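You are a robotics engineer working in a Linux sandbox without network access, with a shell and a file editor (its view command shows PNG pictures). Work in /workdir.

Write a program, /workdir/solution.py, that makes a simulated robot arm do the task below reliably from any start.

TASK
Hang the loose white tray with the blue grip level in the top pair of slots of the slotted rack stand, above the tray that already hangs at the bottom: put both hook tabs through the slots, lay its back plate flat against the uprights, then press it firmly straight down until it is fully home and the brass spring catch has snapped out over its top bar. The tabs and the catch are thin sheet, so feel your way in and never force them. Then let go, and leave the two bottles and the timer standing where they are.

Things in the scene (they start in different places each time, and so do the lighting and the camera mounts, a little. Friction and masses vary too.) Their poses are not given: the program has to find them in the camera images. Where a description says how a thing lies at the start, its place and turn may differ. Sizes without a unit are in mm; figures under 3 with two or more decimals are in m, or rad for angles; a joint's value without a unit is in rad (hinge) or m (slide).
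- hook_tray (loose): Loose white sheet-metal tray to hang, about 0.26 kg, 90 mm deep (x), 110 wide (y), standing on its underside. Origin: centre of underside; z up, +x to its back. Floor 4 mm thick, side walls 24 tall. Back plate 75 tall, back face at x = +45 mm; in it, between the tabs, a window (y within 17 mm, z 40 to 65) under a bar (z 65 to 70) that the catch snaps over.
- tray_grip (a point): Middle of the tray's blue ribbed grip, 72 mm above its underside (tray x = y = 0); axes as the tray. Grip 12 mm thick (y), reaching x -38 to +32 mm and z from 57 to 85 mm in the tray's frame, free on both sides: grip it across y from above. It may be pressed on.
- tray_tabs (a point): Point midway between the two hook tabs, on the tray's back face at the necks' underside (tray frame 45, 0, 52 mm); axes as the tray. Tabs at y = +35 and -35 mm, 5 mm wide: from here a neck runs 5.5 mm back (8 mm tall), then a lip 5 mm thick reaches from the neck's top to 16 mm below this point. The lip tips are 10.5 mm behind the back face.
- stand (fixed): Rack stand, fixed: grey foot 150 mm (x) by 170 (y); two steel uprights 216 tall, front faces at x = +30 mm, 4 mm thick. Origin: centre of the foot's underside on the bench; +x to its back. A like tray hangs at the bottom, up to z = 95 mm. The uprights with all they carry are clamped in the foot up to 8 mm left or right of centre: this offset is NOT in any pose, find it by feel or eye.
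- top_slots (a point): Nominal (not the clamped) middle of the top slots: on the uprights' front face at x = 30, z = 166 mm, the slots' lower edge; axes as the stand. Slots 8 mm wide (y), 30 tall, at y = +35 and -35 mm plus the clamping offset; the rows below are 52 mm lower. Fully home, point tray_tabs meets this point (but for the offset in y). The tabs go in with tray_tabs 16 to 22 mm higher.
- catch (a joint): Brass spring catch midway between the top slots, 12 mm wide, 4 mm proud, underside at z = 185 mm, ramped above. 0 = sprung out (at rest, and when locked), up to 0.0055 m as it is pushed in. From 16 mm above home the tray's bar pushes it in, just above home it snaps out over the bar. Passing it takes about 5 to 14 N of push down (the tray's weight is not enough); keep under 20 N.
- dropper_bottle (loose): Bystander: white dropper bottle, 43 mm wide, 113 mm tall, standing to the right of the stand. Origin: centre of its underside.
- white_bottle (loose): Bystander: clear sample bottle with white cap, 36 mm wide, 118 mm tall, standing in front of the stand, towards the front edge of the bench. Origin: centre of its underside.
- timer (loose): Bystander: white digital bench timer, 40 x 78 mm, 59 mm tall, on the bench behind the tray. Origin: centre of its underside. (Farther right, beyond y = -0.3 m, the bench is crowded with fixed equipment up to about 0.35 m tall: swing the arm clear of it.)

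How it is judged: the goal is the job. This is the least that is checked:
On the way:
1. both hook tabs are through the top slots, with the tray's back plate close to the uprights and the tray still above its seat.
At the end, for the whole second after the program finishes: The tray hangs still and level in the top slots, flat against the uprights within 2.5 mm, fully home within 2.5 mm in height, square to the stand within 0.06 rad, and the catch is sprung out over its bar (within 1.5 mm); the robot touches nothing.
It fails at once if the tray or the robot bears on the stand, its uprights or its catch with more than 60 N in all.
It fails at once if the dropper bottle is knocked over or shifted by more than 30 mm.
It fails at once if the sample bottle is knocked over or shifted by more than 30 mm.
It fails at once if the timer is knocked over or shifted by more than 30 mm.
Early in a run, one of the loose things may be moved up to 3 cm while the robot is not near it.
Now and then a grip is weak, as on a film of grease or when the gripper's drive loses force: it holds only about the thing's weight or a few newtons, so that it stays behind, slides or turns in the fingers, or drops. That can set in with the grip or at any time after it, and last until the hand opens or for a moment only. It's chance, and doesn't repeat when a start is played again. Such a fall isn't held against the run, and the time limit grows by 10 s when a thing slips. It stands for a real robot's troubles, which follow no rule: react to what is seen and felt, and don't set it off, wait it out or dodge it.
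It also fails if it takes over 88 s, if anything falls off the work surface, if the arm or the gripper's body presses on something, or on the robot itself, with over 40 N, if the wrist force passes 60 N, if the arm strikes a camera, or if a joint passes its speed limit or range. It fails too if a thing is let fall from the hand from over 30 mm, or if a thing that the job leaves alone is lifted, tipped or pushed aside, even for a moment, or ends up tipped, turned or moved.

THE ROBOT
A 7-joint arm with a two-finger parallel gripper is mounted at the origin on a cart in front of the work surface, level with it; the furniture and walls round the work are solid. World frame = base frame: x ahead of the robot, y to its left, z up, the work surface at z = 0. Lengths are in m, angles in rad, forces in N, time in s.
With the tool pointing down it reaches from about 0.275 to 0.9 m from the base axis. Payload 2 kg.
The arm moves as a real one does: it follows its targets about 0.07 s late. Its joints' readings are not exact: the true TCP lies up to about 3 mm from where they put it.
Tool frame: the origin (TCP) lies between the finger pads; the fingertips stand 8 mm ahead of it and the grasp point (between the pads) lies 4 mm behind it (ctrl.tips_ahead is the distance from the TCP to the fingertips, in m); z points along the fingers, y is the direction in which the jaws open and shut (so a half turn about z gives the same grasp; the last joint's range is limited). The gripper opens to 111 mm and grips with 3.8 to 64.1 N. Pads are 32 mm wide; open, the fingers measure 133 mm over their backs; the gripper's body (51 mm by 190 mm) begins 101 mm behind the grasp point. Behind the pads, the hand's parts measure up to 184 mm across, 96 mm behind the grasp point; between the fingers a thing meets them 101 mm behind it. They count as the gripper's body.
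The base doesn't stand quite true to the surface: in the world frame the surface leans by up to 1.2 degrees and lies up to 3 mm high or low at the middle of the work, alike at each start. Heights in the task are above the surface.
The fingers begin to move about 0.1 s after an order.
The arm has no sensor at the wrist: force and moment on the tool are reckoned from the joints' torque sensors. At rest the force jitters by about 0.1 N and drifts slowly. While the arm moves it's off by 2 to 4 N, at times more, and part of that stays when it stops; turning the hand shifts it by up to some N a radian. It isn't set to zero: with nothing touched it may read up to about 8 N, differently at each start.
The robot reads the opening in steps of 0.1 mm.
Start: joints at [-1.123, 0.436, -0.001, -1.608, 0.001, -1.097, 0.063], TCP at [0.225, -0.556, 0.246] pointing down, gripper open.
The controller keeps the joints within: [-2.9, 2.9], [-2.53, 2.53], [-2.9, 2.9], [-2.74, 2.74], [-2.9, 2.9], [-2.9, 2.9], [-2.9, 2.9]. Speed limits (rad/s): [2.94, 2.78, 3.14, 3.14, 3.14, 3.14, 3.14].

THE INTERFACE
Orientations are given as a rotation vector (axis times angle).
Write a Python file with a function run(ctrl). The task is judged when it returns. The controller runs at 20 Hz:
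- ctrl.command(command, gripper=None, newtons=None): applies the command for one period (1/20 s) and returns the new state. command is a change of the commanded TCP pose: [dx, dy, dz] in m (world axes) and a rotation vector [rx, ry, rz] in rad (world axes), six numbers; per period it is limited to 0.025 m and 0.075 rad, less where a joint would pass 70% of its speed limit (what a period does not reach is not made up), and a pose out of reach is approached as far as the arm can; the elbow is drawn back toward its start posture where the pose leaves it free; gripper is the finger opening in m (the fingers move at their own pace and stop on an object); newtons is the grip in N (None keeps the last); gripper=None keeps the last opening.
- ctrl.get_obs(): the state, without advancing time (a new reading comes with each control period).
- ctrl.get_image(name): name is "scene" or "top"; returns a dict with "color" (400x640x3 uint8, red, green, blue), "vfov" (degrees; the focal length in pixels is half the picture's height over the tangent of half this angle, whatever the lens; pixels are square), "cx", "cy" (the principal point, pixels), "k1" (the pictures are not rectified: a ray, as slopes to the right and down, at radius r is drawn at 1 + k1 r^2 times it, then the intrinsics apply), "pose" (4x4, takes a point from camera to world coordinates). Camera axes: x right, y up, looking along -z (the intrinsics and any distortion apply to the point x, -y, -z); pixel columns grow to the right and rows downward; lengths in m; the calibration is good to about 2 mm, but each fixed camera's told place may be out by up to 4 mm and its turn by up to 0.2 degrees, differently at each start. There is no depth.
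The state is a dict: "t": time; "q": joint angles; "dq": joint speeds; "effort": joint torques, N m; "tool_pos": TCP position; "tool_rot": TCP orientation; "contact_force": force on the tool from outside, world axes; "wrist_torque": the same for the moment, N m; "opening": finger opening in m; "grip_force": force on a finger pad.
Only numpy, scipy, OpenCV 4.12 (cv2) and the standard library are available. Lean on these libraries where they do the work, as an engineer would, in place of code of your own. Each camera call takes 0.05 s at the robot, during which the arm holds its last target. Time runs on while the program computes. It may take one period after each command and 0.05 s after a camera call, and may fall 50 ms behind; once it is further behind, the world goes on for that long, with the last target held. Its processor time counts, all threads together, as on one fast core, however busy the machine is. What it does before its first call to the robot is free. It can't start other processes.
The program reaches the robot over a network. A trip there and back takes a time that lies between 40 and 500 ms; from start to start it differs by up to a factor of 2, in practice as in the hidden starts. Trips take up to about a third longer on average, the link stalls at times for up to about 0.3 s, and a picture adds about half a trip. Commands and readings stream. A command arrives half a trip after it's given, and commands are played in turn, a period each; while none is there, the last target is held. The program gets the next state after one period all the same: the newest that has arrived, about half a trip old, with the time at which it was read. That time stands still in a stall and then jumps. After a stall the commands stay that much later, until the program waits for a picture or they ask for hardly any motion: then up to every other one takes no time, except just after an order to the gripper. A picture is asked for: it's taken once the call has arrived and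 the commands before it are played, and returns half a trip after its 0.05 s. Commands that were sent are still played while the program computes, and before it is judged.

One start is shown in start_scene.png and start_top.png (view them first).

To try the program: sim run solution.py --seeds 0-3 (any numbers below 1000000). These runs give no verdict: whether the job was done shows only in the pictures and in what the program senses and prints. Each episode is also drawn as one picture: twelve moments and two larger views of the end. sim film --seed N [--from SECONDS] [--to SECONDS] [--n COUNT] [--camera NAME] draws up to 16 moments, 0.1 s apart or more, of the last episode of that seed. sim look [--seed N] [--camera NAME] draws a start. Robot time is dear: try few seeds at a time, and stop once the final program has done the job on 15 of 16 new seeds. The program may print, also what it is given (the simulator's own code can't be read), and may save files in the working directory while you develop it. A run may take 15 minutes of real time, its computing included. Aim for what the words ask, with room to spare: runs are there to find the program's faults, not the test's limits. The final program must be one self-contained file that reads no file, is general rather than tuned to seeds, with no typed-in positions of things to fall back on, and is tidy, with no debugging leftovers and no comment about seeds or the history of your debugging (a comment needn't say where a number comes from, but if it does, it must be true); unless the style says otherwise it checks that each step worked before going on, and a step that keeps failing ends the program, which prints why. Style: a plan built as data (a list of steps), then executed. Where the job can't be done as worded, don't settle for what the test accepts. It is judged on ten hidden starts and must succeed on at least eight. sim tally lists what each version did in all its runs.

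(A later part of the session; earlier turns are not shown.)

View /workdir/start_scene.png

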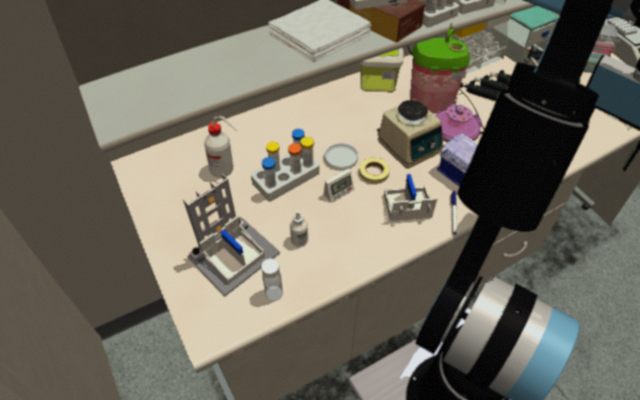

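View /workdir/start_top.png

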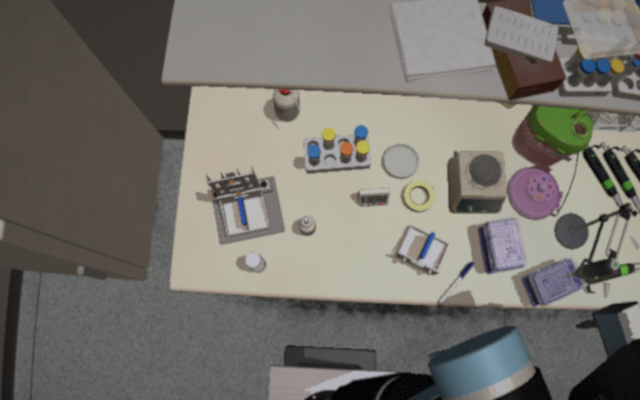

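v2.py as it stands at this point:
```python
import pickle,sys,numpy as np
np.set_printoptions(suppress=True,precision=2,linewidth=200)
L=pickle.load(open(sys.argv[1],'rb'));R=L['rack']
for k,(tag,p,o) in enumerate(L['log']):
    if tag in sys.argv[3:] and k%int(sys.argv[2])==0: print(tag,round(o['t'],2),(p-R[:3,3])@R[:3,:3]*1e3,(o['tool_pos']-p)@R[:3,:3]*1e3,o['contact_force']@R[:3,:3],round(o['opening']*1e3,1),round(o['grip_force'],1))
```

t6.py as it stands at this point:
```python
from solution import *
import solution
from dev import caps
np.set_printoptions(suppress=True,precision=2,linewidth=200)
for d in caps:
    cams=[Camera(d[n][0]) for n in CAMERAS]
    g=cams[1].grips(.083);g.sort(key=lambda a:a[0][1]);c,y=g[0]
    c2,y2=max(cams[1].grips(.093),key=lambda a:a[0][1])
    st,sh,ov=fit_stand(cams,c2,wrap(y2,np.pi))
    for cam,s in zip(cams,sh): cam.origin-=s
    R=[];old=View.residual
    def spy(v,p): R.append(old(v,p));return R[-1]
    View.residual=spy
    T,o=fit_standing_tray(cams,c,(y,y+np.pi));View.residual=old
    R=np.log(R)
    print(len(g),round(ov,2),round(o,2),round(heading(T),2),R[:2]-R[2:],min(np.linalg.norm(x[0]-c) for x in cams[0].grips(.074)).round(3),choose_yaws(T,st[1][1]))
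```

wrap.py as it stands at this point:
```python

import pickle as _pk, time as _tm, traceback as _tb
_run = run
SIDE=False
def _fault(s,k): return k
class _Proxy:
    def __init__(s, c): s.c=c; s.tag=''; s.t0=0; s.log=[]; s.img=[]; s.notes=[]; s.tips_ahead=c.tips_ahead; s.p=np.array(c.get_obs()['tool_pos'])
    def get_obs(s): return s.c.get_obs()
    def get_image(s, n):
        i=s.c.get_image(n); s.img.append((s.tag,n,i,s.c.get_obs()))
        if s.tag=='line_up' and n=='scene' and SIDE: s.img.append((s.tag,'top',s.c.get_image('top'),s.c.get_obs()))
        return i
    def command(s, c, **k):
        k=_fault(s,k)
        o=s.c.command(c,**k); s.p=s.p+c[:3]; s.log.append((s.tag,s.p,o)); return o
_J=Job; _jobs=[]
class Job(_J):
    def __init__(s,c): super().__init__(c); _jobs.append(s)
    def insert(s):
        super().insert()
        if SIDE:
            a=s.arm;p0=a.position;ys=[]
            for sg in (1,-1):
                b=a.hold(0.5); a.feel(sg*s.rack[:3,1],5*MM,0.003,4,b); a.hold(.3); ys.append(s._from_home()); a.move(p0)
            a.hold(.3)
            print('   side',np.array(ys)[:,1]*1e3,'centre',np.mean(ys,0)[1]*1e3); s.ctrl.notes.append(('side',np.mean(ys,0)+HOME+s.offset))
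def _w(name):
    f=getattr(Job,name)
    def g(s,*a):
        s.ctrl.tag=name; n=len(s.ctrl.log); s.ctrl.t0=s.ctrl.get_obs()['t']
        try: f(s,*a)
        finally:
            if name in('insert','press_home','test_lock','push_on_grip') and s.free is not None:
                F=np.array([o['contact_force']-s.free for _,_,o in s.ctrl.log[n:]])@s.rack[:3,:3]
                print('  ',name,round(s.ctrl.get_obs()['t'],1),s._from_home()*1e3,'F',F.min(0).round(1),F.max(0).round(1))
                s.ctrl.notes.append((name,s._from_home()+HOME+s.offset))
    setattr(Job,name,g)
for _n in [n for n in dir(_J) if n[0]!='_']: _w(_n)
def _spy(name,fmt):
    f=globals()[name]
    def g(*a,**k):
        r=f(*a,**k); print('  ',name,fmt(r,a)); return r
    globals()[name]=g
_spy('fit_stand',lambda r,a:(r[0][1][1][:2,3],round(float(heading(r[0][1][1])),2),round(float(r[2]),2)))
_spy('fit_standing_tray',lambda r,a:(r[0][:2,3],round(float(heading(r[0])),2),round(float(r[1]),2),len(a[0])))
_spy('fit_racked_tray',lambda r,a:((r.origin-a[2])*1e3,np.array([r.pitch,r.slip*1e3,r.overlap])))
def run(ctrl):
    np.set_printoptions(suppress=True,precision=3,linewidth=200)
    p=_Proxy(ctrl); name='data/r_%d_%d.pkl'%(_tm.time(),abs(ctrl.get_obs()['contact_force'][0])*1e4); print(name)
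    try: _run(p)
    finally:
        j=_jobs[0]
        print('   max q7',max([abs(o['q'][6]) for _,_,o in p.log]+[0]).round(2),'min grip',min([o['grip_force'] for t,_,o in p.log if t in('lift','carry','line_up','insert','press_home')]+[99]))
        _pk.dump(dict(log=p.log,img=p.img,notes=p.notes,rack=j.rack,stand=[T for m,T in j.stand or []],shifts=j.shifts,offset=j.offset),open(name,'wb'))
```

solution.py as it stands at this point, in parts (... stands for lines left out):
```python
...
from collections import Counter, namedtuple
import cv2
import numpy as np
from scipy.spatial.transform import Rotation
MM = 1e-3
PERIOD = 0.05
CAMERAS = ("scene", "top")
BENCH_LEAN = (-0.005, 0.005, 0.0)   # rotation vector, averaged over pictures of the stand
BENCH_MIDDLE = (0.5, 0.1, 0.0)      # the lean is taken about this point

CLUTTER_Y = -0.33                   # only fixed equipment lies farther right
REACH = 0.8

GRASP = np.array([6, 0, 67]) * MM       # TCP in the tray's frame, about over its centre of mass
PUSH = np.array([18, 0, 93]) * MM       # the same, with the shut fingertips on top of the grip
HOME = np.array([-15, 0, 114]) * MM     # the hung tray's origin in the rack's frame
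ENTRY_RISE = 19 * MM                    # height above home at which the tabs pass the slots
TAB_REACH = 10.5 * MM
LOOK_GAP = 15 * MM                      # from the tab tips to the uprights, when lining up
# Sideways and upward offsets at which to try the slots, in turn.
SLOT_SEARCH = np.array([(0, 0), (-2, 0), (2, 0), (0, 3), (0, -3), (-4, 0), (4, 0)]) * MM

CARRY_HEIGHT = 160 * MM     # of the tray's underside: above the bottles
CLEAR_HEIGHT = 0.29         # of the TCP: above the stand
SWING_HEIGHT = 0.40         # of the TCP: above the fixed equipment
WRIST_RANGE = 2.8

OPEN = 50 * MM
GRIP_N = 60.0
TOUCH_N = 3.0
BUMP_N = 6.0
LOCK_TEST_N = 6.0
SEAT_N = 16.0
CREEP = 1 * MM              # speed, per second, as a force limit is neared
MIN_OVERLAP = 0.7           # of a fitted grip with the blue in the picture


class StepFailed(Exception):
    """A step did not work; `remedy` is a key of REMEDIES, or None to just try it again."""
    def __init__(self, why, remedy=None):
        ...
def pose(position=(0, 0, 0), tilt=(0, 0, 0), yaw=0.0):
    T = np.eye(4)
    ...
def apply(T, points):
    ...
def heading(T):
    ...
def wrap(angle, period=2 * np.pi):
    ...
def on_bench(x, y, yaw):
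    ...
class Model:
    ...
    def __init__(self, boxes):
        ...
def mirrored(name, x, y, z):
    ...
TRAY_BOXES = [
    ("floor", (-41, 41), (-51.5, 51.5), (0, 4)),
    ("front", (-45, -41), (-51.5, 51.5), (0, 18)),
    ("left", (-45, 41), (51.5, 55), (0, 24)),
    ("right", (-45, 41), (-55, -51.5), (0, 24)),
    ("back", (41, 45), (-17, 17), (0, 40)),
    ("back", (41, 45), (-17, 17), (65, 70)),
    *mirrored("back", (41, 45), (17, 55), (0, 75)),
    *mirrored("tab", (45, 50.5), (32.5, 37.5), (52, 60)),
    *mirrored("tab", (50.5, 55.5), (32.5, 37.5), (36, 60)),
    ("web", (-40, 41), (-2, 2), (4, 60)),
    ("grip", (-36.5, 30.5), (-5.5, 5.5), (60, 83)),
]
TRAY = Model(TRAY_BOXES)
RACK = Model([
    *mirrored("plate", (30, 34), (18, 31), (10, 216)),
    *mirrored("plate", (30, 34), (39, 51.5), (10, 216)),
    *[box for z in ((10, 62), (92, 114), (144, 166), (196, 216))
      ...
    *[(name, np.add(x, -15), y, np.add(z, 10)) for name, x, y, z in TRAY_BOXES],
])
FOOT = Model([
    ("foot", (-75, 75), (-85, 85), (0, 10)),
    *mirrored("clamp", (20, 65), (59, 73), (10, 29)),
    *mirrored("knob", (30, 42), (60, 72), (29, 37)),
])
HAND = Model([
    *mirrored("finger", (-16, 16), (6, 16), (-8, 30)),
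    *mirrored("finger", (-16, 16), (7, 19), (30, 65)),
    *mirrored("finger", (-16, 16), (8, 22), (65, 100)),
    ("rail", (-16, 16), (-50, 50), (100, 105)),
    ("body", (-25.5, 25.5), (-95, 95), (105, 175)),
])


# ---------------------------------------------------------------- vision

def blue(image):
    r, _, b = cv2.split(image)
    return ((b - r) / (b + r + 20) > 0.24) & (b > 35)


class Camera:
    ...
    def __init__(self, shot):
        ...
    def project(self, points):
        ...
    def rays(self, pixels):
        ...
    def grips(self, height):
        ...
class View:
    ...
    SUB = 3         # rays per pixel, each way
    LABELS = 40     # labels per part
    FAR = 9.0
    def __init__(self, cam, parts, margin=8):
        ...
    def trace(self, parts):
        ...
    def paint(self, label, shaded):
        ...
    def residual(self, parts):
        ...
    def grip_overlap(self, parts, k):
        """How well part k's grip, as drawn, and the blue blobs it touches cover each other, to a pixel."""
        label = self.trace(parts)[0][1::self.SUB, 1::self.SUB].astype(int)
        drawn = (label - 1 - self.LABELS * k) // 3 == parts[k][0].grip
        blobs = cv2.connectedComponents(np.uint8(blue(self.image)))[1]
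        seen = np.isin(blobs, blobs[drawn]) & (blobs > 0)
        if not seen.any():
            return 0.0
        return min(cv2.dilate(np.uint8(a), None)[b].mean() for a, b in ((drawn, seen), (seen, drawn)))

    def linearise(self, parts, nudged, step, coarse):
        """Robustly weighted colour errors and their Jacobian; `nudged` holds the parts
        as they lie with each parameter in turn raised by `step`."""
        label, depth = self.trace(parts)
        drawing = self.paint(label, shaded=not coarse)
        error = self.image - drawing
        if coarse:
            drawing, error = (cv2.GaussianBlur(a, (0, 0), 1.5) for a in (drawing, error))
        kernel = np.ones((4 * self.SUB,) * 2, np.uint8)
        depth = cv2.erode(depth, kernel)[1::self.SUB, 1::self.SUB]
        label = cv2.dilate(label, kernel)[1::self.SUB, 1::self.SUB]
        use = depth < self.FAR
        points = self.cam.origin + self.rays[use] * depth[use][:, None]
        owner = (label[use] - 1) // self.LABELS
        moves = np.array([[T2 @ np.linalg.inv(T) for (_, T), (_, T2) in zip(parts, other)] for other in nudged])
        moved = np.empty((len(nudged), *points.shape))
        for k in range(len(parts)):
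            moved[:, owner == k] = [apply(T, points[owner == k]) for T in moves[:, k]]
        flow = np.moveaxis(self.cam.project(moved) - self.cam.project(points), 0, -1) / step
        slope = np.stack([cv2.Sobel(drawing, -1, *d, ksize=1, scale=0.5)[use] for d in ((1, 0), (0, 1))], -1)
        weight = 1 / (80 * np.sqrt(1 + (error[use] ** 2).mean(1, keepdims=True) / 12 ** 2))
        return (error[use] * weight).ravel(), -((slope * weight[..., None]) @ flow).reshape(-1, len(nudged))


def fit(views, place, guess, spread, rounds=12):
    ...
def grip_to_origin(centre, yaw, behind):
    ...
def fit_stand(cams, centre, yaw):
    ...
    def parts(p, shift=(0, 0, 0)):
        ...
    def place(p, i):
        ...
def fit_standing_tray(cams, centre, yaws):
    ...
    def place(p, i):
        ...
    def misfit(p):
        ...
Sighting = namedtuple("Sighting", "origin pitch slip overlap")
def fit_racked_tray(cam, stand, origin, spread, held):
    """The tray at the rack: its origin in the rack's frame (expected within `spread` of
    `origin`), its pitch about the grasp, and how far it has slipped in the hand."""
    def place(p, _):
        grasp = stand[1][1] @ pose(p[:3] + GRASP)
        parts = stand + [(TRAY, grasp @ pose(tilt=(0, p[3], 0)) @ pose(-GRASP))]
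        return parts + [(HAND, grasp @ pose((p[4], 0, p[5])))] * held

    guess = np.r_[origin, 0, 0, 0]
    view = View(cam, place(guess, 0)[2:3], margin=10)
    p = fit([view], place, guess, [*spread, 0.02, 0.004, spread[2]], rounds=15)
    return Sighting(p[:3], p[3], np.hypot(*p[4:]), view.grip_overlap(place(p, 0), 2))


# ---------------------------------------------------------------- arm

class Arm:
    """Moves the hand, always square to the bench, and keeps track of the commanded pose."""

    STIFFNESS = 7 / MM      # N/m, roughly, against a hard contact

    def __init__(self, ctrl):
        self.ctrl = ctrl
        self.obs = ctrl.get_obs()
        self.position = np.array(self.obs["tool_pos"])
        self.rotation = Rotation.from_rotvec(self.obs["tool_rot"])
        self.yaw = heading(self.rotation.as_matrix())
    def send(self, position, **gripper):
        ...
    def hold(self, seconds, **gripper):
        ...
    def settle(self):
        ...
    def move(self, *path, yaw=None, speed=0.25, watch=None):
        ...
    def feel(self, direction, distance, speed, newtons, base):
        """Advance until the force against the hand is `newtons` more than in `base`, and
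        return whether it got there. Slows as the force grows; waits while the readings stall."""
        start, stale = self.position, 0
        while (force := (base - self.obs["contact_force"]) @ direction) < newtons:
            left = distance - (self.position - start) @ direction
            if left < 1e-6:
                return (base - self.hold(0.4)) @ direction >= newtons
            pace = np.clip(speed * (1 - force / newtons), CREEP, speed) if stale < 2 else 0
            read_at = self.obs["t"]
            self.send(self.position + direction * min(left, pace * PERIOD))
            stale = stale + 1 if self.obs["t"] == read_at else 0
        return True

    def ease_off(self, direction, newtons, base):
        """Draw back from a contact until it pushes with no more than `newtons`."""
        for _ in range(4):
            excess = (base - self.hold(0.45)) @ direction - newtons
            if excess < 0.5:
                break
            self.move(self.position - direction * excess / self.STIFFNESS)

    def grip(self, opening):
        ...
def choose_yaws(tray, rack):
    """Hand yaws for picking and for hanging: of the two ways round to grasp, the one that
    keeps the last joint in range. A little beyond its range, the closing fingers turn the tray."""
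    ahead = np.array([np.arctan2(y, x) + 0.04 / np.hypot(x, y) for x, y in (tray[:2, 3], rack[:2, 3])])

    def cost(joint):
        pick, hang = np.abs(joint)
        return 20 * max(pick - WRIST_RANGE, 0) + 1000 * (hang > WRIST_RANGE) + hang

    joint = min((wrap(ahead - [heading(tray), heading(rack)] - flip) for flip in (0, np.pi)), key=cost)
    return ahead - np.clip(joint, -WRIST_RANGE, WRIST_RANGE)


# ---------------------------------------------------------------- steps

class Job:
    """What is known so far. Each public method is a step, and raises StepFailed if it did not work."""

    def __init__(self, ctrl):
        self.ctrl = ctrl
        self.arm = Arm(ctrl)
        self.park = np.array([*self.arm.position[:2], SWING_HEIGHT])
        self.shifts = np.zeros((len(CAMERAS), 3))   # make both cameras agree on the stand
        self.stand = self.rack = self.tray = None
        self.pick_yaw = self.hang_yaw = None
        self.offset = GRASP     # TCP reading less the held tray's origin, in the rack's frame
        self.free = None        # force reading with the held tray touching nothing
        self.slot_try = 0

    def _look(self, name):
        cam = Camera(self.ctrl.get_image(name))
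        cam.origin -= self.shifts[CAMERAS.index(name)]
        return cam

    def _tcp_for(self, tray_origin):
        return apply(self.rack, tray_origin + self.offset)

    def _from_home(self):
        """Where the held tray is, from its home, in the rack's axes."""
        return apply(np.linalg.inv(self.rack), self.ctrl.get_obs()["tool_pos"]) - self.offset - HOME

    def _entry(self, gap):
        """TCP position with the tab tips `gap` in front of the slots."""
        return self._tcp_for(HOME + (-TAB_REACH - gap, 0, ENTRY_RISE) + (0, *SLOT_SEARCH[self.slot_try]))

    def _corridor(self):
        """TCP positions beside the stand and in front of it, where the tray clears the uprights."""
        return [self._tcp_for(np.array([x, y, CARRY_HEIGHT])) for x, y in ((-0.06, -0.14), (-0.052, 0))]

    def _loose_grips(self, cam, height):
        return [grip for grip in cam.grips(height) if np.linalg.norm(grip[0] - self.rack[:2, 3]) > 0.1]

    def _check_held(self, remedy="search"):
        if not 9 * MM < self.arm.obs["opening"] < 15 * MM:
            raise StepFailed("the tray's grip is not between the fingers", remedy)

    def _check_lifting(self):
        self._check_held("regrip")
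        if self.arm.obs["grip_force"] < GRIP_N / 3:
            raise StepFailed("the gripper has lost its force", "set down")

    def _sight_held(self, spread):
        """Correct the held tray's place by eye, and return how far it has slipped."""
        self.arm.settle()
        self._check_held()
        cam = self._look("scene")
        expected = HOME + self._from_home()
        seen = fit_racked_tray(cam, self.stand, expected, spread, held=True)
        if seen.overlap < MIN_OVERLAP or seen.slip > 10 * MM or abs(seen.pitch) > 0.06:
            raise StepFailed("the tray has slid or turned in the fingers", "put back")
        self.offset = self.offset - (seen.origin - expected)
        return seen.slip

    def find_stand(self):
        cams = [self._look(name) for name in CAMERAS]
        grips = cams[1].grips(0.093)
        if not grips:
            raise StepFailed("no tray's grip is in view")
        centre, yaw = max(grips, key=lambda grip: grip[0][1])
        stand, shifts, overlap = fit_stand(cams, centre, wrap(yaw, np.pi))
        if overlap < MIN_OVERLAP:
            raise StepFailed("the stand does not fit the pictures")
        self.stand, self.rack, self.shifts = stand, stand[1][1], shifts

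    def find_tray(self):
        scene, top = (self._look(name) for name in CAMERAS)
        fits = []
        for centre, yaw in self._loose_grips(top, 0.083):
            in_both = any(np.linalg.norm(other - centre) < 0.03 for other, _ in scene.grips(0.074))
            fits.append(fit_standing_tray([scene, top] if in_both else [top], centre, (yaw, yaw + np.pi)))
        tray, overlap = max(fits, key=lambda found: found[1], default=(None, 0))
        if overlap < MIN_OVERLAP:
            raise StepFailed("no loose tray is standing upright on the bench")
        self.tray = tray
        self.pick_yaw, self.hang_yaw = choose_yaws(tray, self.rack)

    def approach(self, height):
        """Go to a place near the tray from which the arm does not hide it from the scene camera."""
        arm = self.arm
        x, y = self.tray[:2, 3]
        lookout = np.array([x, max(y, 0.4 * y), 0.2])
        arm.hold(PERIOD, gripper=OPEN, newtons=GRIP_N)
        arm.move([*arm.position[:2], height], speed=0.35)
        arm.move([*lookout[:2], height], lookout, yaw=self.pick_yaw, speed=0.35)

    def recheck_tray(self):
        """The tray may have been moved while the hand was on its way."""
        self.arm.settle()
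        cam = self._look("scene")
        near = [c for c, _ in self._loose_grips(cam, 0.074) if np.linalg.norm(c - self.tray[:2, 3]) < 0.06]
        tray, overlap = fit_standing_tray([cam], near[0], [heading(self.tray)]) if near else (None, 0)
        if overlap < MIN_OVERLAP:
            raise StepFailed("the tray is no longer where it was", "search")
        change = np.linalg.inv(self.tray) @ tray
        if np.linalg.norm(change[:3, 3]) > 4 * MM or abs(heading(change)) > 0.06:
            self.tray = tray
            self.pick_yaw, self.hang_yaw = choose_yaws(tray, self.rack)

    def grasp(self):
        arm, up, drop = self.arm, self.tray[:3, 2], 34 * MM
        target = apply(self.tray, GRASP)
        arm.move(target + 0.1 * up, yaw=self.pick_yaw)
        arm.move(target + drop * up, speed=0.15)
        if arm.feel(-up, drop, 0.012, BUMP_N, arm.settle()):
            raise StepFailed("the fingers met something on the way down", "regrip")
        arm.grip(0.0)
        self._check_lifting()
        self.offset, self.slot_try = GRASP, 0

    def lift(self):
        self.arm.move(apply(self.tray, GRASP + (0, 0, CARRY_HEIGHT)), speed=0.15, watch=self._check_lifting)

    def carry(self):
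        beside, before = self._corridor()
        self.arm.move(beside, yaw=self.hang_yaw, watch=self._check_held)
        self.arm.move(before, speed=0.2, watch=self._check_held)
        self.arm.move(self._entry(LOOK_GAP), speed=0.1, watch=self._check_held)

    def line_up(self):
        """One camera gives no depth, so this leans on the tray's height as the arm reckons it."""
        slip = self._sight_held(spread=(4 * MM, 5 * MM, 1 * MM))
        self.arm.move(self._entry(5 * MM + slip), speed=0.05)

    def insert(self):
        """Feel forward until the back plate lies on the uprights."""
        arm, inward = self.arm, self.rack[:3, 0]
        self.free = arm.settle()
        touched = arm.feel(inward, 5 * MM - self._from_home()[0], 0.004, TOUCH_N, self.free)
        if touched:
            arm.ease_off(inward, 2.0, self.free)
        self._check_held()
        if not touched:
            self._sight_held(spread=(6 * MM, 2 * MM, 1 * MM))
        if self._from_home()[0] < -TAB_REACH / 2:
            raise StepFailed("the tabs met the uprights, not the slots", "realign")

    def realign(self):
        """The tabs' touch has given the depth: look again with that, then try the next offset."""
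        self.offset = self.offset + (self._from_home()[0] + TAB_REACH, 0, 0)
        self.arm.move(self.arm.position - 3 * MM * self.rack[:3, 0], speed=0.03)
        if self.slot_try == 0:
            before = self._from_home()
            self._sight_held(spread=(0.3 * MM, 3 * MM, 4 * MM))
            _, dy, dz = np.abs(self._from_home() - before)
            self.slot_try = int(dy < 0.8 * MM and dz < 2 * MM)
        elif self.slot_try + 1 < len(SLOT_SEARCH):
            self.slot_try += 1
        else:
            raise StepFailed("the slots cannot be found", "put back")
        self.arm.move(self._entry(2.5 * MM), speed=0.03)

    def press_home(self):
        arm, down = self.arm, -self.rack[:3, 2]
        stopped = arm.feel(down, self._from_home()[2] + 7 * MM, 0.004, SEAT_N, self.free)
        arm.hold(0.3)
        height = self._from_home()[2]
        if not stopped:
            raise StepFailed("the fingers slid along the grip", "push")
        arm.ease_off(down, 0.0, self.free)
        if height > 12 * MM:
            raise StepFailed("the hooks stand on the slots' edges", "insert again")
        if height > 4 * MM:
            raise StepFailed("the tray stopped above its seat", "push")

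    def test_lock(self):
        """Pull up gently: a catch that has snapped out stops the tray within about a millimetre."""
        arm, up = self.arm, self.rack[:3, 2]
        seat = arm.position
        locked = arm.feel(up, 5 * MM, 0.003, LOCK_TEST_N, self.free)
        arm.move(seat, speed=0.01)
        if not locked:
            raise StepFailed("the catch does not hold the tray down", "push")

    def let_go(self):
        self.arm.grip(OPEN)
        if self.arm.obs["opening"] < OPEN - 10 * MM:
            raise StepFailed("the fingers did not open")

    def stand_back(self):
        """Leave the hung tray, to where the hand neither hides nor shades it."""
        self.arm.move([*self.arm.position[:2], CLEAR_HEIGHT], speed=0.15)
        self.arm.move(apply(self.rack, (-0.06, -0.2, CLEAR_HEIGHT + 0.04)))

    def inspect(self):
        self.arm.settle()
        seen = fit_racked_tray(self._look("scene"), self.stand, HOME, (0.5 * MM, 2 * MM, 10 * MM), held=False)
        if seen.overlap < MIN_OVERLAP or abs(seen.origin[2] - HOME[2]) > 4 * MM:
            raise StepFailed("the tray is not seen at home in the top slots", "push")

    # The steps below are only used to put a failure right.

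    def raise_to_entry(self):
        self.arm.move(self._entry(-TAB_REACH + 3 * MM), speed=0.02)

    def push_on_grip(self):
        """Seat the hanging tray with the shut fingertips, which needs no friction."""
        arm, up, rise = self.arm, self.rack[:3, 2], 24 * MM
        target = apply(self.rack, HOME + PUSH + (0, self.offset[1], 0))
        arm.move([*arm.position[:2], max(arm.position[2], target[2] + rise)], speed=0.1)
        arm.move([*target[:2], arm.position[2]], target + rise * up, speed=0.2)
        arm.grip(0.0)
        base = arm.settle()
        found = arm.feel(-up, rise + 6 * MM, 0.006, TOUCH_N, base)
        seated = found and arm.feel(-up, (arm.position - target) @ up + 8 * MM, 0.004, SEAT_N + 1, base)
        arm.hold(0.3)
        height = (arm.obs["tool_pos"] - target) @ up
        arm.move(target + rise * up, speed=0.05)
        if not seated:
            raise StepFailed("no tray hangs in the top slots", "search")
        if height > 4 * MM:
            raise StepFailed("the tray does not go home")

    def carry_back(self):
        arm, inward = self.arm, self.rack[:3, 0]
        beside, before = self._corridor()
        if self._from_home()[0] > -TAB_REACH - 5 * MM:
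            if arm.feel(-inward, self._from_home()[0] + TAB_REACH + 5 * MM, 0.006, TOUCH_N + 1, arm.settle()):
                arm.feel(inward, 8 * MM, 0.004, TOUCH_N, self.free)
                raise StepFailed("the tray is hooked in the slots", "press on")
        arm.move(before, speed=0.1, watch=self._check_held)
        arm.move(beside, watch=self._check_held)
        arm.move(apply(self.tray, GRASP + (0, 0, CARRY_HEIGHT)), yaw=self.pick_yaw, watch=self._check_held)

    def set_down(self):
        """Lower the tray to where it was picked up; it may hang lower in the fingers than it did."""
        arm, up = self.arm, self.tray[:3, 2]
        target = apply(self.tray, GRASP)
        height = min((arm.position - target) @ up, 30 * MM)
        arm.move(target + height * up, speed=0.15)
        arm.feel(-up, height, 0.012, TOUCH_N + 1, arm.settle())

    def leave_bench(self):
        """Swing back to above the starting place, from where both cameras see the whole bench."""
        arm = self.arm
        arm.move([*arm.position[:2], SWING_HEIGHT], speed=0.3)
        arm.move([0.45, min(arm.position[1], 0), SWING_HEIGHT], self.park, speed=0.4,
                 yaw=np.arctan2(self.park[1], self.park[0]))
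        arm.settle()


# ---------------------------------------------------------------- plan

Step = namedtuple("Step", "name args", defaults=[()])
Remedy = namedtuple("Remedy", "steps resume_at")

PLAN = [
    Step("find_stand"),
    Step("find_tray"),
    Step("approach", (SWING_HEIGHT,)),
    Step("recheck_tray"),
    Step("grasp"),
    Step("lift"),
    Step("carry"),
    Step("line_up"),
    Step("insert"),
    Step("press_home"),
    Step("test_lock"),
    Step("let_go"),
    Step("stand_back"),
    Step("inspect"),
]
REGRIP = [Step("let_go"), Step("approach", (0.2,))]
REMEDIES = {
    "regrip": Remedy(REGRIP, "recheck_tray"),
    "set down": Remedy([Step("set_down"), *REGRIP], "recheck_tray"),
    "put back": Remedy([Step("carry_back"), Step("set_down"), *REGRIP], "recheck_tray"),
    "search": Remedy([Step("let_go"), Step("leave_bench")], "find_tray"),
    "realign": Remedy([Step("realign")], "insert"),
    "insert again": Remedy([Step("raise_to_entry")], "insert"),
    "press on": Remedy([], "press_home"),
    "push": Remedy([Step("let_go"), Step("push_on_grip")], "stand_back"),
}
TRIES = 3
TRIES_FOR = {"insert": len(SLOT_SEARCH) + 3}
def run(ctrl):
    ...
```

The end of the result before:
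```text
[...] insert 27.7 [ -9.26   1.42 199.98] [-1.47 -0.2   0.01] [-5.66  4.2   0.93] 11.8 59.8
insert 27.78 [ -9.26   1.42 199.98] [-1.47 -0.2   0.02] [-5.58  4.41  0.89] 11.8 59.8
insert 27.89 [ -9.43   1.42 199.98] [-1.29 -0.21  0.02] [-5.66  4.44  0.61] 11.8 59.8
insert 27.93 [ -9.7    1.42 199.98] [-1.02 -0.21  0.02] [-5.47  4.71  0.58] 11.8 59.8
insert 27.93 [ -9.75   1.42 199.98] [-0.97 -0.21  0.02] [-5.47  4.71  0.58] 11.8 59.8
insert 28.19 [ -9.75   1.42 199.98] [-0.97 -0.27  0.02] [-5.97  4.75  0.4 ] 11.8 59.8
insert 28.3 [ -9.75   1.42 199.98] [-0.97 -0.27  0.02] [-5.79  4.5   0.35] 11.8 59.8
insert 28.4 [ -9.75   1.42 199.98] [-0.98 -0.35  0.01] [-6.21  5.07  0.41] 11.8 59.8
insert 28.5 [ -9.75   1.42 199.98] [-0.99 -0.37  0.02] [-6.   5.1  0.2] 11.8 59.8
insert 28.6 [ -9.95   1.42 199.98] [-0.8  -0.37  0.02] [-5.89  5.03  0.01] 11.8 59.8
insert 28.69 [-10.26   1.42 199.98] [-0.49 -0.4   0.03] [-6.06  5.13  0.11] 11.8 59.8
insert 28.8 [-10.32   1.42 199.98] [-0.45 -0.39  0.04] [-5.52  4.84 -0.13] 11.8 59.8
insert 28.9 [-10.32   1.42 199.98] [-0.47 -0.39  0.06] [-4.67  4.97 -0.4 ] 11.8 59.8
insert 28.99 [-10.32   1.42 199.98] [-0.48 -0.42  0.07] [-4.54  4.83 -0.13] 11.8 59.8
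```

```bash
cd /workdir; python3 v2.py data/r_1799220619_16676.pkl 8 push_on_grip | sed -n 12,28p; cat > t7.py <<'E'
import glob,pickle,solution as S
from solution import *
from multiprocessing import Pool
np.set_printoptions(suppress=True,precision=2,linewidth=200)
cv2.setNumThreads(1)
data=[]
for f in sorted(glob.glob('data/r_*_*.pkl')):
    L=pickle.load(open(f,'rb'));N=dict(L['notes'])
    if 'side' not in N: continue
    _,_,im,o=[i for i in L['img'] if i[0]=='line_up' and i[1]=='scene'][0]
    cam=Camera(im);cam.origin-=L['shifts'][0]
    tcp=apply(np.linalg.inv(L['rack']),o['tool_pos'])
    off=np.array([N['insert'][0],N['side'][1],N['press_home'][2]])-HOME
    data.append((cam,[(FOOT,L['stand'][0]),(RACK,L['stand'][1])],tcp-GRASP,tcp-off))
D=dict(x1=16,x2=16,x3=16,i1=6,i2=7,i3=8,o1=16,o2=19,o3=22,z0=-8,z1=30,z2=65,z3=100,rx=16,ry=50,z4=105,bx=25.5)
def build(D):
    d=type('o',(),D)
    return Model([*mirrored("finger",(-d.x1,d.x1),(d.i1,d.o1),(d.z0,d.z1)),*mirrored("finger",(-d.x2,d.x2),(d.i2,d.o2),(d.z1,d.z2)),*mirrored("finger",(-d.x3,d.x3),(d.i3,d.o3),(d.z2,d.z3)),("rail",(-d.rx,d.rx),(-d.ry,d.ry),(d.z3,d.z4)),("body",(-d.bx,d.bx),(-95,95),(d.z4,175))])
_fit=S.fit
def dofit(a):
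    k,D=a;S.HAND=build(D);cam,st,g,tr=data[k];keep=[]
    def f(v,pl,*a,**kw):
        p=_fit(v,pl,*a,**kw);keep.append(pl(p,0));return p
    S.fit=f;r=fit_racked_tray(cam,st,g,(.004,.005,.001),True)
    return r,keep[0]
def cost(a):
    k,D,parts=a;v=View(data[k][0],parts[2:3],10);parts=parts[:3]+[(build(D),parts[3][1])]
    return np.log1p(((v.image-v.paint(v.trace(parts)[0],True))**2).mean(-1)/100).sum()
with Pool(4) as P:
  for step in (2,1,1,0):
    R=P.map(dofit,[(k,D) for k in range(len(data))])
    print(np.array([[*(r.origin-d[3])*1e3,r.pitch*1e3,r.slip*1e3,r.overlap] for (r,_),d in zip(R,data)]).T)
    if not step: break
    f=lambda D:sum(P.map(cost,[(k,D,R[k][1]) for k in range(len(data))]));best=f(D)
    for key in D:
        for s in (step,-step):
            n=0
            while n<5 and (c:=f(E:={**D,key:D[key]+s}))<best-1: best,D,n=c,E,n+1
            if n:break
    print(best,D)
o=[]
for (r,parts),d in zip(R,data):
    v=View(d[0],parts[2:3],10);o.append(np.vstack([cv2.resize(np.clip(a,0,255).astype('u1'),(270,330),interpolation=2) for a in (v.image,v.paint(v.trace(parts)[0],False))]))
cv2.imwrite('a.png',np.hstack(o)[...,::-1])
E
OPENBLAS_NUM_THREADS=1 python3 t7.py
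```

View /workdir/a.png

```text
push_on_grip 55.33 [  3.     4.63 227.14] [0.24 0.1  1.96] [-0.53 -0.33  1.09] 0.5 0.0
push_on_grip 55.74 [  3.     4.63 224.79] [-0.02 -0.07  1.67] [-0.92 -0.33  1.31] 0.5 0.0
push_on_grip 56.13 [  3.     4.63 222.71] [-0.04 -0.09  1.57] [-0.83 -0.39  1.29] 0.5 0.0
push_on_grip 56.54 [  3.     4.63 220.37] [-0.04 -0.09  1.69] [-0.54 -0.59  0.47] 0.5 0.0
push_on_grip 56.93 [  3.     4.63 217.97] [-0.05 -0.09  1.73] [-0.16 -0.64  0.53] 0.5 0.0
push_on_grip 57.33 [  3.     4.63 215.58] [-0.05 -0.09  1.72] [ 0.14 -0.26  0.72] 0.5 0.0
push_on_grip 57.74 [  3.     4.63 213.21] [-0.05 -0.09  1.66] [ 0.38 -0.34  1.04] 0.5 0.0
push_on_grip 58.13 [  3.     4.63 210.91] [-0.05 -0.09  1.67] [ 0.26 -0.63  1.24] 0.5 0.0
push_on_grip 58.54 [  3.     4.63 208.72] [-0.05 -0.09  1.59] [ 0.21 -0.22  1.09] 0.5 0.0
push_on_grip 58.93 [  3.     4.63 206.37] [-0.03 -0.08  1.91] [-0.48  0.17  0.8 ] 0.5 0.0
push_on_grip 59.34 [  3.     4.63 203.97] [-0.05 -0.09  1.83] [-0.16 -0.06  0.37] 0.5 0.0
push_on_grip 59.74 [  3.     4.63 201.73] [-0.04 -0.1   1.84] [-1.33  0.27  7.  ] 0.5 2.9
push_on_grip 60.14 [  3.     4.63 201.15] [ 0.01 -0.07  2.19] [-4.87 -0.69 17.91] 0.5 8.3
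push_on_grip 60.54 [  3.     4.63 201.28] [ 0.   -0.07  2.02] [-5.15 -0.73 19.45] 0.5 9.2
push_on_grip 60.92 [  3.     4.63 212.02] [-0.13 -0.12 -8.19] [0.15 0.09 0.92] 0.5 0.0
push_on_grip 61.32 [  3.     4.63 227.07] [-0.23  0.09 -8.08] [ 0.16 -0.06  0.17] 0.5 0.0
push_on_grip 66.03 [ -60. -200.  330.] [-0.04 -0.11  0.43] [ 0.25  0.04 -0.4 ] 50.0 0.0
[[-1.05 -1.04 -2.3   0.17 -0.48 -0.69 -0.74]
 [ 0.42  0.44  0.38  0.87  0.26 -0.07  0.44]
 [ 0.6  -7.52  1.65  0.39 -0.45  1.29  1.52]
 [ 1.47 -8.81  6.33 16.06  4.31 15.79  4.67]
 [ 2.08  1.09  0.57  1.76  7.24  1.18  4.15]
 [ 1.    1.    0.98  0.99  0.99  0.97  0.94]]
30831.283 {'x1': 18, 'x2': 10, 'x3': 6, 'i1': 8, 'i2': 7, 'i3': 8, 'o1': 16, 'o2': 17, 'o3': 20, 'z0': -6, 'z1': 40, 'z2': 67, 'z3': 100, 'rx': 16, 'ry': 50, 'z4': 113, 'bx': 25.5}
[[-1.21 -1.16 -2.35 -0.09 -0.5  -0.86 -0.74]
 [ 0.16  0.44 -0.27  1.02  0.4  -0.39  0.31]
 [ 0.86 -7.43  1.76  0.45 -0.46  1.4   1.4 ]
 [ 0.5  -9.29 -2.39 14.3   4.94 14.6   3.11]
 [ 3.12  1.17  1.25  1.49  1.46  0.48  1.22]
 [ 0.99  1.    0.95  0.96  0.99  0.95  0.92]]
29160.94 {'x1': 17, 'x2': 14, 'x3': 7, 'i1': 7, 'i2': 8, 'i3': 9, 'o1': 16, 'o2': 17, 'o3': 20, 'z0': -7, 'z1': 35, 'z2': 72, 'z3': 99, 'rx': 16, 'ry': 55, 'z4': 117, 'bx': 25.5}
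[[-1.15 -1.15 -3.19 -0.08 -0.53 -0.75 -0.77]
 [ 0.34  0.49 -0.04  1.04  0.44 -0.19  0.33]
 [ 0.77 -7.42  1.61  0.45 -0.42  1.22  1.48]
 [ 0.67 -9.49  9.74 14.38  5.21 13.92  3.77]
 [ 2.89  1.2   1.72  1.73  2.15  3.24  1.69]
 [ 1.    1.    0.97  0.99  0.99  0.96  0.92]]
28953.494 {'x1': 17, 'x2': 13, 'x3': 7, 'i1': 7, 'i2': 8, 'i3': 9, 'o1': 16, 'o2': 17, 'o3': 20, 'z0': -7, 'z1': 33, 'z2': 73, 'z3': 100, 'rx': 16, 'ry': 60, 'z4': 117, 'bx': 25.5}
[[-1.16 -1.14 -3.03 -0.07 -0.58 -0.78 -0.81]
 [ 0.28  0.48 -0.32  1.03  0.46 -0.26  0.3 ]
 [ 0.79 -7.42  1.68  0.45 -0.35  1.26  1.55]
 [ 0.12 -9.47  7.58 14.47  5.15 13.24  3.82]
 [ 2.85  1.31  1.53  1.68  2.92  3.35  2.06]
 [ 1.    1.    0.96  0.98  0.99  0.96  0.92]]
```

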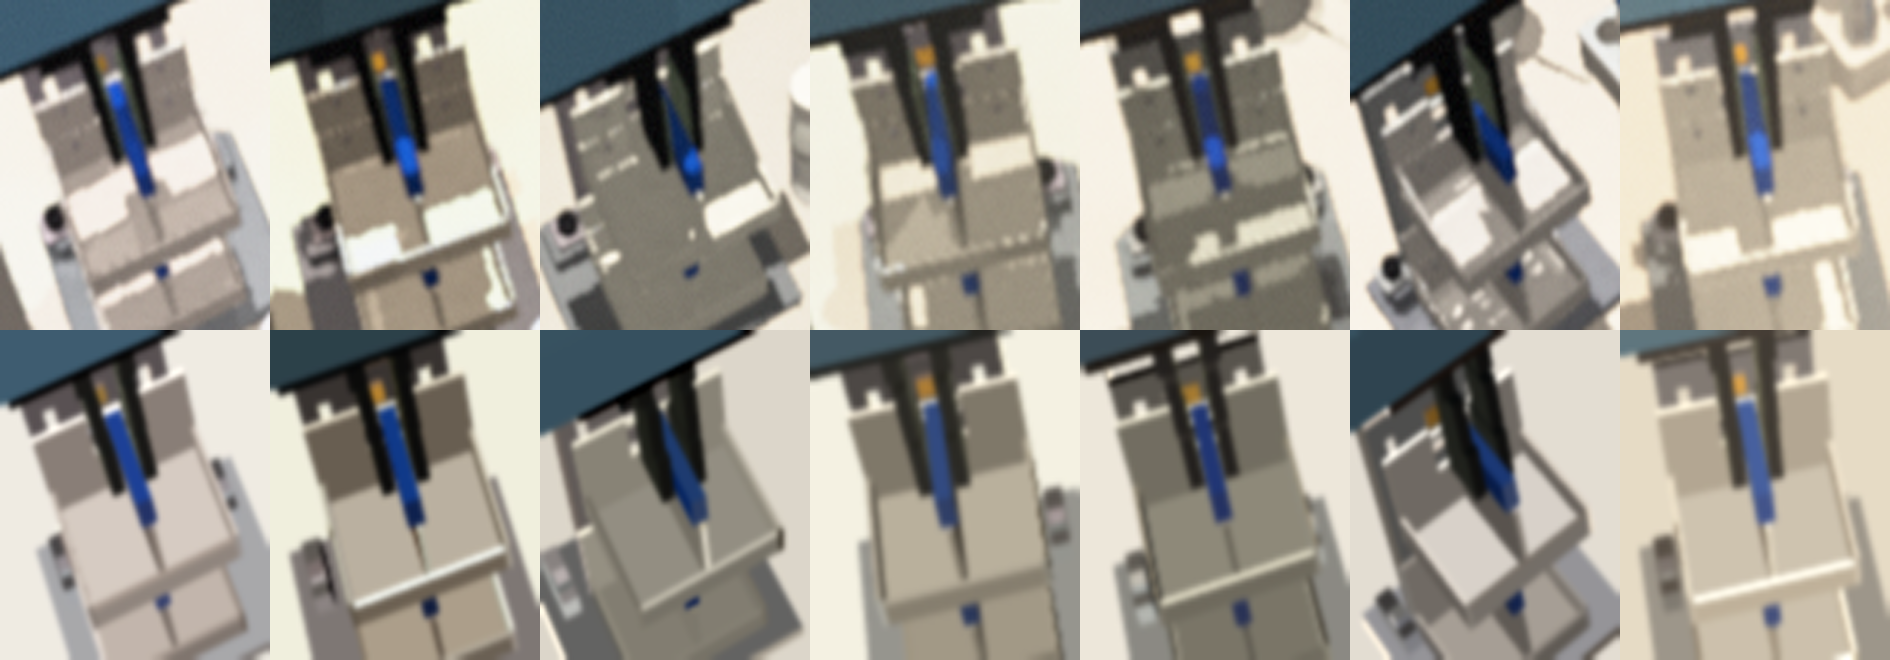

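```bash
cd /workdir; python3 - <<'E'
s=open('solution.py').read()
def rep(a,b,new):
    global s
    i=s.index(a);j=s.index(b,i) if b else len(s)
    s=s[:i]+new+s[j:]
def sub(a,b):
    global s
    assert s.count(a)==1,a
    s=s.replace(a,b)
rep('HAND = Model','# ----','''HAND = Model([
    *mirrored("finger", (-16, 16), (7, 16), (-7, 35)),
    *mirrored("finger", (-13, 13), (8, 17), (35, 72)),
    *mirrored("finger", (-8, 8), (9, 20), (72, 100)),
    ("rail", (-16, 16), (-55, 55), (100, 115)),
    ("body", (-25.5, 25.5), (-95, 95), (115, 175)),
])


''')
sub('> 0.24) & (b > 35)','> 0.18) & (b > 35)')
rep('        label = self.trace(parts)[0][1::','    def linearise','''        face = self.trace(parts)[0][1::self.SUB, 1::self.SUB].astype(int) - 1 - self.LABELS * k
        drawn = face // 3 == parts[k][0].grip
        top = drawn & (face % 3 == 2)       # the ribbed sides can be too dark to show blue
        blobs = cv2.connectedComponents(np.uint8(blue(self.image)))[1]
        seen = np.isin(blobs, blobs[drawn]) & (blobs > 0)
        if not (seen.any() and top.any()):
            return 0.0
        return min(cv2.dilate(np.uint8(a), None)[b].mean() for a, b in ((drawn, seen), (seen, top)))

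''')
sub('''
    STIFFNESS = 7 / MM      # N/m, roughly, against a hard contact
''','')
rep('    def ease_off','    def grip(','''    def relax(self, direction):
        """Stop pushing in this direction, but stay in touch: bring the target back to the hand."""
        self.hold(0.5)
        ahead = (self.position - self.obs["tool_pos"]) @ direction
        self.move(self.position - direction * (ahead + 0.2 * MM))

''')
sub('np.clip(speed * (1 - force / newtons), CREEP, speed)','np.clip(speed * (newtons - force) / (newtons - DRIFT_N), CREEP, speed)')
sub('''TOUCH_N = 3.0
BUMP_N = 6.0
LOCK_TEST_N = 6.0
''','''DRIFT_N = 2.0               # what the force reading may change by with nothing touched
TOUCH_N = 3.5
BUMP_N = 7.0
''')
sub('PUSH = np.array([18, 0, 93]) * MM       # the same, with the shut fingertips on top of the grip','PUSH = np.array([18, 0, 89]) * MM       # the same, with the shut fingertips pressed onto the grip')
sub('''ENTRY_RISE =''','''SAG = 3 * MM                            # how much lower it looks when it leans on its hooks\nENTRY_RISE =''')
sub('abs(seen.origin[2] - HOME[2]) > 4 * MM','abs(seen.origin[2] + SAG - HOME[2]) > 4 * MM')
sub('arm.ease_off(inward, 2.0, self.free)','arm.relax(inward)')
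rep('    def press_home','    def let_go','''    def press_home(self):
        """A stop that takes more than the catch can resist, below the catch's ramp, is the seat."""
        arm, down = self.arm, -self.rack[:3, 2]
        if not arm.feel(down, self._from_home()[2] + 6 * MM, 0.004, SEAT_N, self.free):
            raise StepFailed("the fingers slid along the grip", "push")
        arm.relax(down)
        height = self._from_home()[2]
        if height > 12 * MM:
            raise StepFailed("the hooks stand on the slots' edges", "insert again")
        if height > 4 * MM:
            raise StepFailed("the tray stopped above its seat", "push")

''')
sub('    Step("test_lock"),\n','')
rep('        found = arm.feel(-up, rise','        arm.hold(0.3)','''        seated = arm.feel(-up, rise + 8 * MM, 0.004, SEAT_N, base)
''')
sub('''        base = arm.settle()
        seated = arm.feel(-up, rise + 8 * MM, 0.004, SEAT_N, base)''','''        seated = arm.feel(-up, rise + 8 * MM, 0.004, SEAT_N, arm.settle())''')
sub('''        if height > 4 * MM:
            raise StepFailed("the tray does not go home")''','''        if height > 3 * MM:
            raise StepFailed("the tray does not go home")''')
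sub('0.006, TOUCH_N + 1, arm.settle()','0.004, TOUCH_N, arm.settle()')
sub('arm.feel(-up, height, 0.012, TOUCH_N + 1, arm.settle())','arm.feel(-up, height, 0.012, BUMP_N, arm.settle())')
open('solution.py','w').write(s)
E
sed -i "s/+\[0\]).round(2)/+[0])/" wrap.py
OPENBLAS_NUM_THREADS=1 python3 t6.py; cat solution.py wrap.py > x.py; sim run x.py --seeds 8,11-17 | grep -v drawn
```

```text
2 1.0 1.0 1.91 [-0.39 -0.22] 0.003 [1.91 0.05]
2 0.99 0.94 1.91 [-0.44 -0.06] 0.002 [ 1.91 -0.29]
2 1.0 1.0 -1.32 [0.43 0.31] 0.003 [-1.32  0.27]
2 1.0 0.94 -0.39 [0.33 0.21] 0.005 [-0.39 -0.25]
2 1.0 1.0 0.27 [0.64 0.23] 0.008 [ 0.27 -0.25]
2 1.0 1.0 0.68 [0.23 0.11] 0.008 [ 0.68 -0.13]
2 1.0 1.0 0.07 [0.32 0.41] 0.004 [0.07 0.16]
2 1.0 1.0 2.79 [-0.53 -0.44] 0.002 [ 2.79 -0.07]
2 1.0 1.0 0.35 [0.55 0.5 ] 0.01 [0.35 0.17]
2 1.0 1.0 1.24 [-0.48 -0.2 ] 0.002 [ 1.24 -0.16]
2 1.0 0.99 -0.92 [0.55 0.34] 0.002 [-0.92 -0.22]
2 1.0 1.0 1.28 [-0.14 -0.06] 0.002 [ 1.28 -0.28]
2 1.0 1.0 2.75 [-0.48 -0.5 ] 0.01 [ 2.75 -0.2 ]
2 1.0 1.0 0.77 [0.38 0.16] 0.002 [ 0.77 -0.14]
3 1.0 0.0 -1.49 [0.06 0.05] 0.352 [-1.49  0.21]
2 1.0 1.0 -1.73 [0.73 0.52] 0.003 [-1.73 -0.28]
seed 8: ran (52.61 s, 2.57 s of it while the program computed)
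  peaks (forces smoothed over 0.04 s; joint_speed as a share of its limit): {'wrist_N': 34.77, 'joint_speed': 0.21}
  printed:
    data/r_1799220908_3574.pkl
       fit_stand (array([0.493, 0.207]), 0.17, 1.0)
       fit_standing_tray (array([ 0.474, -0.125]), 0.35, 1.0, 2)
       fit_standing_tray (array([ 0.49 , -0.124]), 0.35, 1.0, 1)
    14.8 s, lift: the gripper has lost its force
       fit_standing_tray (array([ 0.491, -0.126]), 0.35, 1.0, 1)
       fit_racked_tray (array([ 0.787, -3.873,  0.182]), array([-0.009,  1.118,  0.888]))
       insert 39.5 [-1.502 -0.234 18.884] F [-6.3 -0.4 -0.2] [0.6 1.7 1.5]
       press_home 46.1 [-1.702 -0.219  0.249] F [-8.8 -0.3 -2.7] [ 0.   1.7 19.4]
       fit_racked_tray (array([-0.113, -1.096, -3.881]), array([-0.033,  0.   ,  1.   ]))
    The tray hangs in the top slots.
       max q7 0.5656023267018119 min grip 19.559428989887238
seed 11: ran (42.02 s, 2.05 s of it while the program computed)
  peaks (forces smoothed over 0.04 s; joint_speed as a share of its limit): {'wrist_N': 17.82, 'joint_speed': 0.39}
  printed:
    data/r_1799220908_25873.pkl
       fit_stand (array([0.494, 0.129]), -0.28, 1.0)
       fit_standing_tray (array([ 0.449, -0.237]), 1.28, 1.0, 2)
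       fit_standing_tray (array([ 0.441, -0.212]), 1.25, 1.0, 1)
       fit_racked_tray (array([-3.293, -4.288, -0.367]), array([0.004, 2.128, 1.   ]))
       insert 29.0 [ 1.381 -0.286 19.071] F [-6.7 -1.5 -1.2] [0.2 0.5 1.2]
       press_home 35.9 [ 1.076 -0.14  -0.249] F [-10.2  -1.6  -5. ] [ 0.9  1.2 17.4]
       fit_racked_tray (array([ 0.025, -0.891, -2.006]), array([-0.006,  0.   ,  1.   ]))
    The tray hangs in the top slots.
       max q7 1.650555689540822 min grip 59.958563446998596
seed 12: ran (47.39 s, 2.38 s of it while the program computed)
  peaks (forces smoothed over 0.04 s; joint_speed as a share of its limit): {'wrist_N': 20.42, 'joint_speed': 0.32}
  printed:
    data/r_1799220908_25666.pkl
       fit_stand (array([0.53 , 0.216]), -0.2, 1.0)
       fit_standing_tray (array([ 0.544, -0.051]), 2.75, 1.0, 2)
       fit_standing_tray (array([0.065, 0.042]), 1.79, 0.86, 1)
       fit_standing_tray (array([ 0.533, -0.043]), 2.75, 0.95, 1)
       fit_racked_tray (array([-1.578, -2.895, -0.427]), array([-0.013,  1.874,  0.993]))
       insert 33.8 [-0.451 -0.299 18.832] F [-7.1 -0.8 -0.7] [0.7 0.6 1.4]
       press_home 40.9 [-0.943  0.078 -0.295] F [-10.2  -2.8  -1. ] [-3.   0.5 21. ]
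       fit_racked_tray (array([ 0.035, -0.172, -3.683]), array([-0.018,  0.   ,  1.   ]))
    The tray hangs in the top slots.
       max q7 2.732161228012052 min grip 59.990041851997375
seed 13: ran (40.71 s, 2.31 s of it while the program computed)
  peaks (forces smoothed over 0.04 s; joint_speed as a share of its limit): {'wrist_N': 17.82, 'joint_speed': 0.35}
  printed:
    data/r_1799220908_18114.pkl
       fit_stand (array([0.577, 0.216]), -0.14, 1.0)
       fit_standing_tray (array([ 0.484, -0.04 ]), 0.76, 1.0, 2)
       fit_standing_tray (array([ 0.478, -0.068]), 0.77, 1.0, 1)
       fit_racked_tray (array([ 2.974, -2.845,  0.382]), array([0.013, 1.162, 0.995]))
       insert 27.8 [-1.066 -0.207 18.963] F [-7.8 -0.7 -1.6] [0.3 0.6 1.3]
       press_home 34.5 [-1.354  0.385  0.259] F [-9.5 -0.6 -2. ] [-2.9  1.5 18.3]
       fit_racked_tray (array([-0.074, -0.331, -3.041]), array([-0.03,  0.  ,  1.  ]))
    The tray hangs in the top slots.
       max q7 0.8663374826733449 min grip 59.89894688129425
seed 14: ran (43.83 s, 2.86 s of it while the program computed)
  peaks (forces smoothed over 0.04 s; joint_speed as a share of its limit): {'wrist_N': 18.47, 'joint_speed': 0.33}
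  printed:
    data/r_1799220940_22126.pkl
       fit_stand (array([0.521, 0.323]), 0.21, 1.0)
       fit_standing_tray (array([ 0.565, -0.311]), -1.51, 0.79, 1)
       fit_standing_tray (array([0.517, 0.04 ]), 1.85, 1.0, 2)
       fit_standing_tray (array([0.539, 0.031]), 1.84, 1.0, 1)
       fit_racked_tray (array([-3.692,  0.429, -0.116]), array([0.003, 2.904, 0.889]))
       insert 30.6 [-0.18  -0.227 18.81 ] F [-6.8 -0.3 -0.6] [0.4 0.8 2.1]
       press_home 37.4 [-0.589  0.359 -0.041] F [-9.9 -0.8 -1.3] [-2.9  0.7 18.3]
       fit_racked_tray (array([ 0.062,  0.575, -3.617]), array([-0.029,  0.   ,  1.   ]))
    The tray hangs in the top slots.
       max q7 1.7147250636175442 min grip 59.98735427856445
seed 15: ran (43.48 s, 2.27 s of it while the program computed)
  peaks (forces smoothed over 0.04 s; joint_speed as a share of its limit): {'wrist_N': 18.52, 'joint_speed': 0.33}
  printed:
    data/r_1799220940_625.pkl
       fit_stand (array([0.519, 0.166]), -0.28, 1.0)
       fit_standing_tray (array([ 0.402, -0.153]), -1.73, 1.0, 2)
       fit_standing_tray (array([ 0.42 , -0.137]), -1.73, 1.0, 1)
       fit_racked_tray (array([-1.758, -3.529, -0.274]), array([0.008, 2.133, 1.   ]))
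       insert 29.4 [ 0.259 -0.317 18.864] F [-7.5 -0.1 -1.2] [0.7 2.1 1.2]
       press_home 37.2 [ 0.141 -0.133 -0.135] F [-9.4 -0.9 -0.1] [-3.3  1.9 20.1]
       fit_racked_tray (array([ 0.028, -0.405, -2.586]), array([-0.008,  0.   ,  1.   ]))
    The tray hangs in the top slots.
       max q7 1.7216314762610594 min grip 59.95323657989502
seed 16: ran (46.73 s, 2.16 s of it while the program computed)
  peaks (forces smoothed over 0.04 s; joint_speed as a share of its limit): {'wrist_N': 19.94, 'joint_speed': 0.25}
  printed:
    data/r_1799220941_23141.pkl
       fit_stand (array([0.613, 0.282]), -0.1, 1.0)
       fit_standing_tray (array([ 0.471, -0.043]), -2.97, 1.0, 2)
       fit_standing_tray (array([ 0.463, -0.061]), -2.96, 1.0, 1)
       fit_racked_tray (array([-4.759, -3.561, -0.249]), array([0.017, 6.873, 1.   ]))
       insert 32.4 [ 0.06  -0.209 18.855] F [-6.4 -0.1 -0.9] [0.9 1.4 1.5]
       press_home 39.9 [-0.278 -0.229 -0.709] F [-11.7  -1.8  -1.1] [-3.3  1.2 18.1]
       fit_racked_tray (array([-0.079, -0.187, -2.927]), array([-0.012,  0.   ,  1.   ]))
    The tray hangs in the top slots.
       max q7 2.8174144686929 min grip 59.99232888221741
seed 17: ran (40.23 s, 2.34 s of it while the program computed)
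  peaks (forces smoothed over 0.04 s; joint_speed as a share of its limit): {'wrist_N': 16.95, 'joint_speed': 0.29}
  printed:
    data/r_1799220946_37671.pkl
       fit_stand (array([0.551, 0.251]), -0.07, 1.0)
       fit_standing_tray (array([ 0.48 , -0.072]), 0.37, 1.0, 2)
       fit_standing_tray (array([ 0.482, -0.09 ]), 0.37, 1.0, 1)
       fit_racked_tray (array([ 0.632, -1.329,  0.446]), array([0.012, 0.422, 0.993]))
       insert 26.9 [-0.242 -0.273 18.951] F [-6.5 -0.2 -0.3] [0.3 0.9 2.1]
       press_home 34.1 [-0.492 -0.336  0.385] F [-9.3 -1.9 -5.4] [ 0.5  1.4 17.9]
       fit_racked_tray (array([ 0.033, -0.512, -2.51 ]), array([0.005, 0.   , 1.   ]))
    The tray hangs in the top slots.
       max q7 0.6104352787963645 min grip 59.98929440975189
8 run
```

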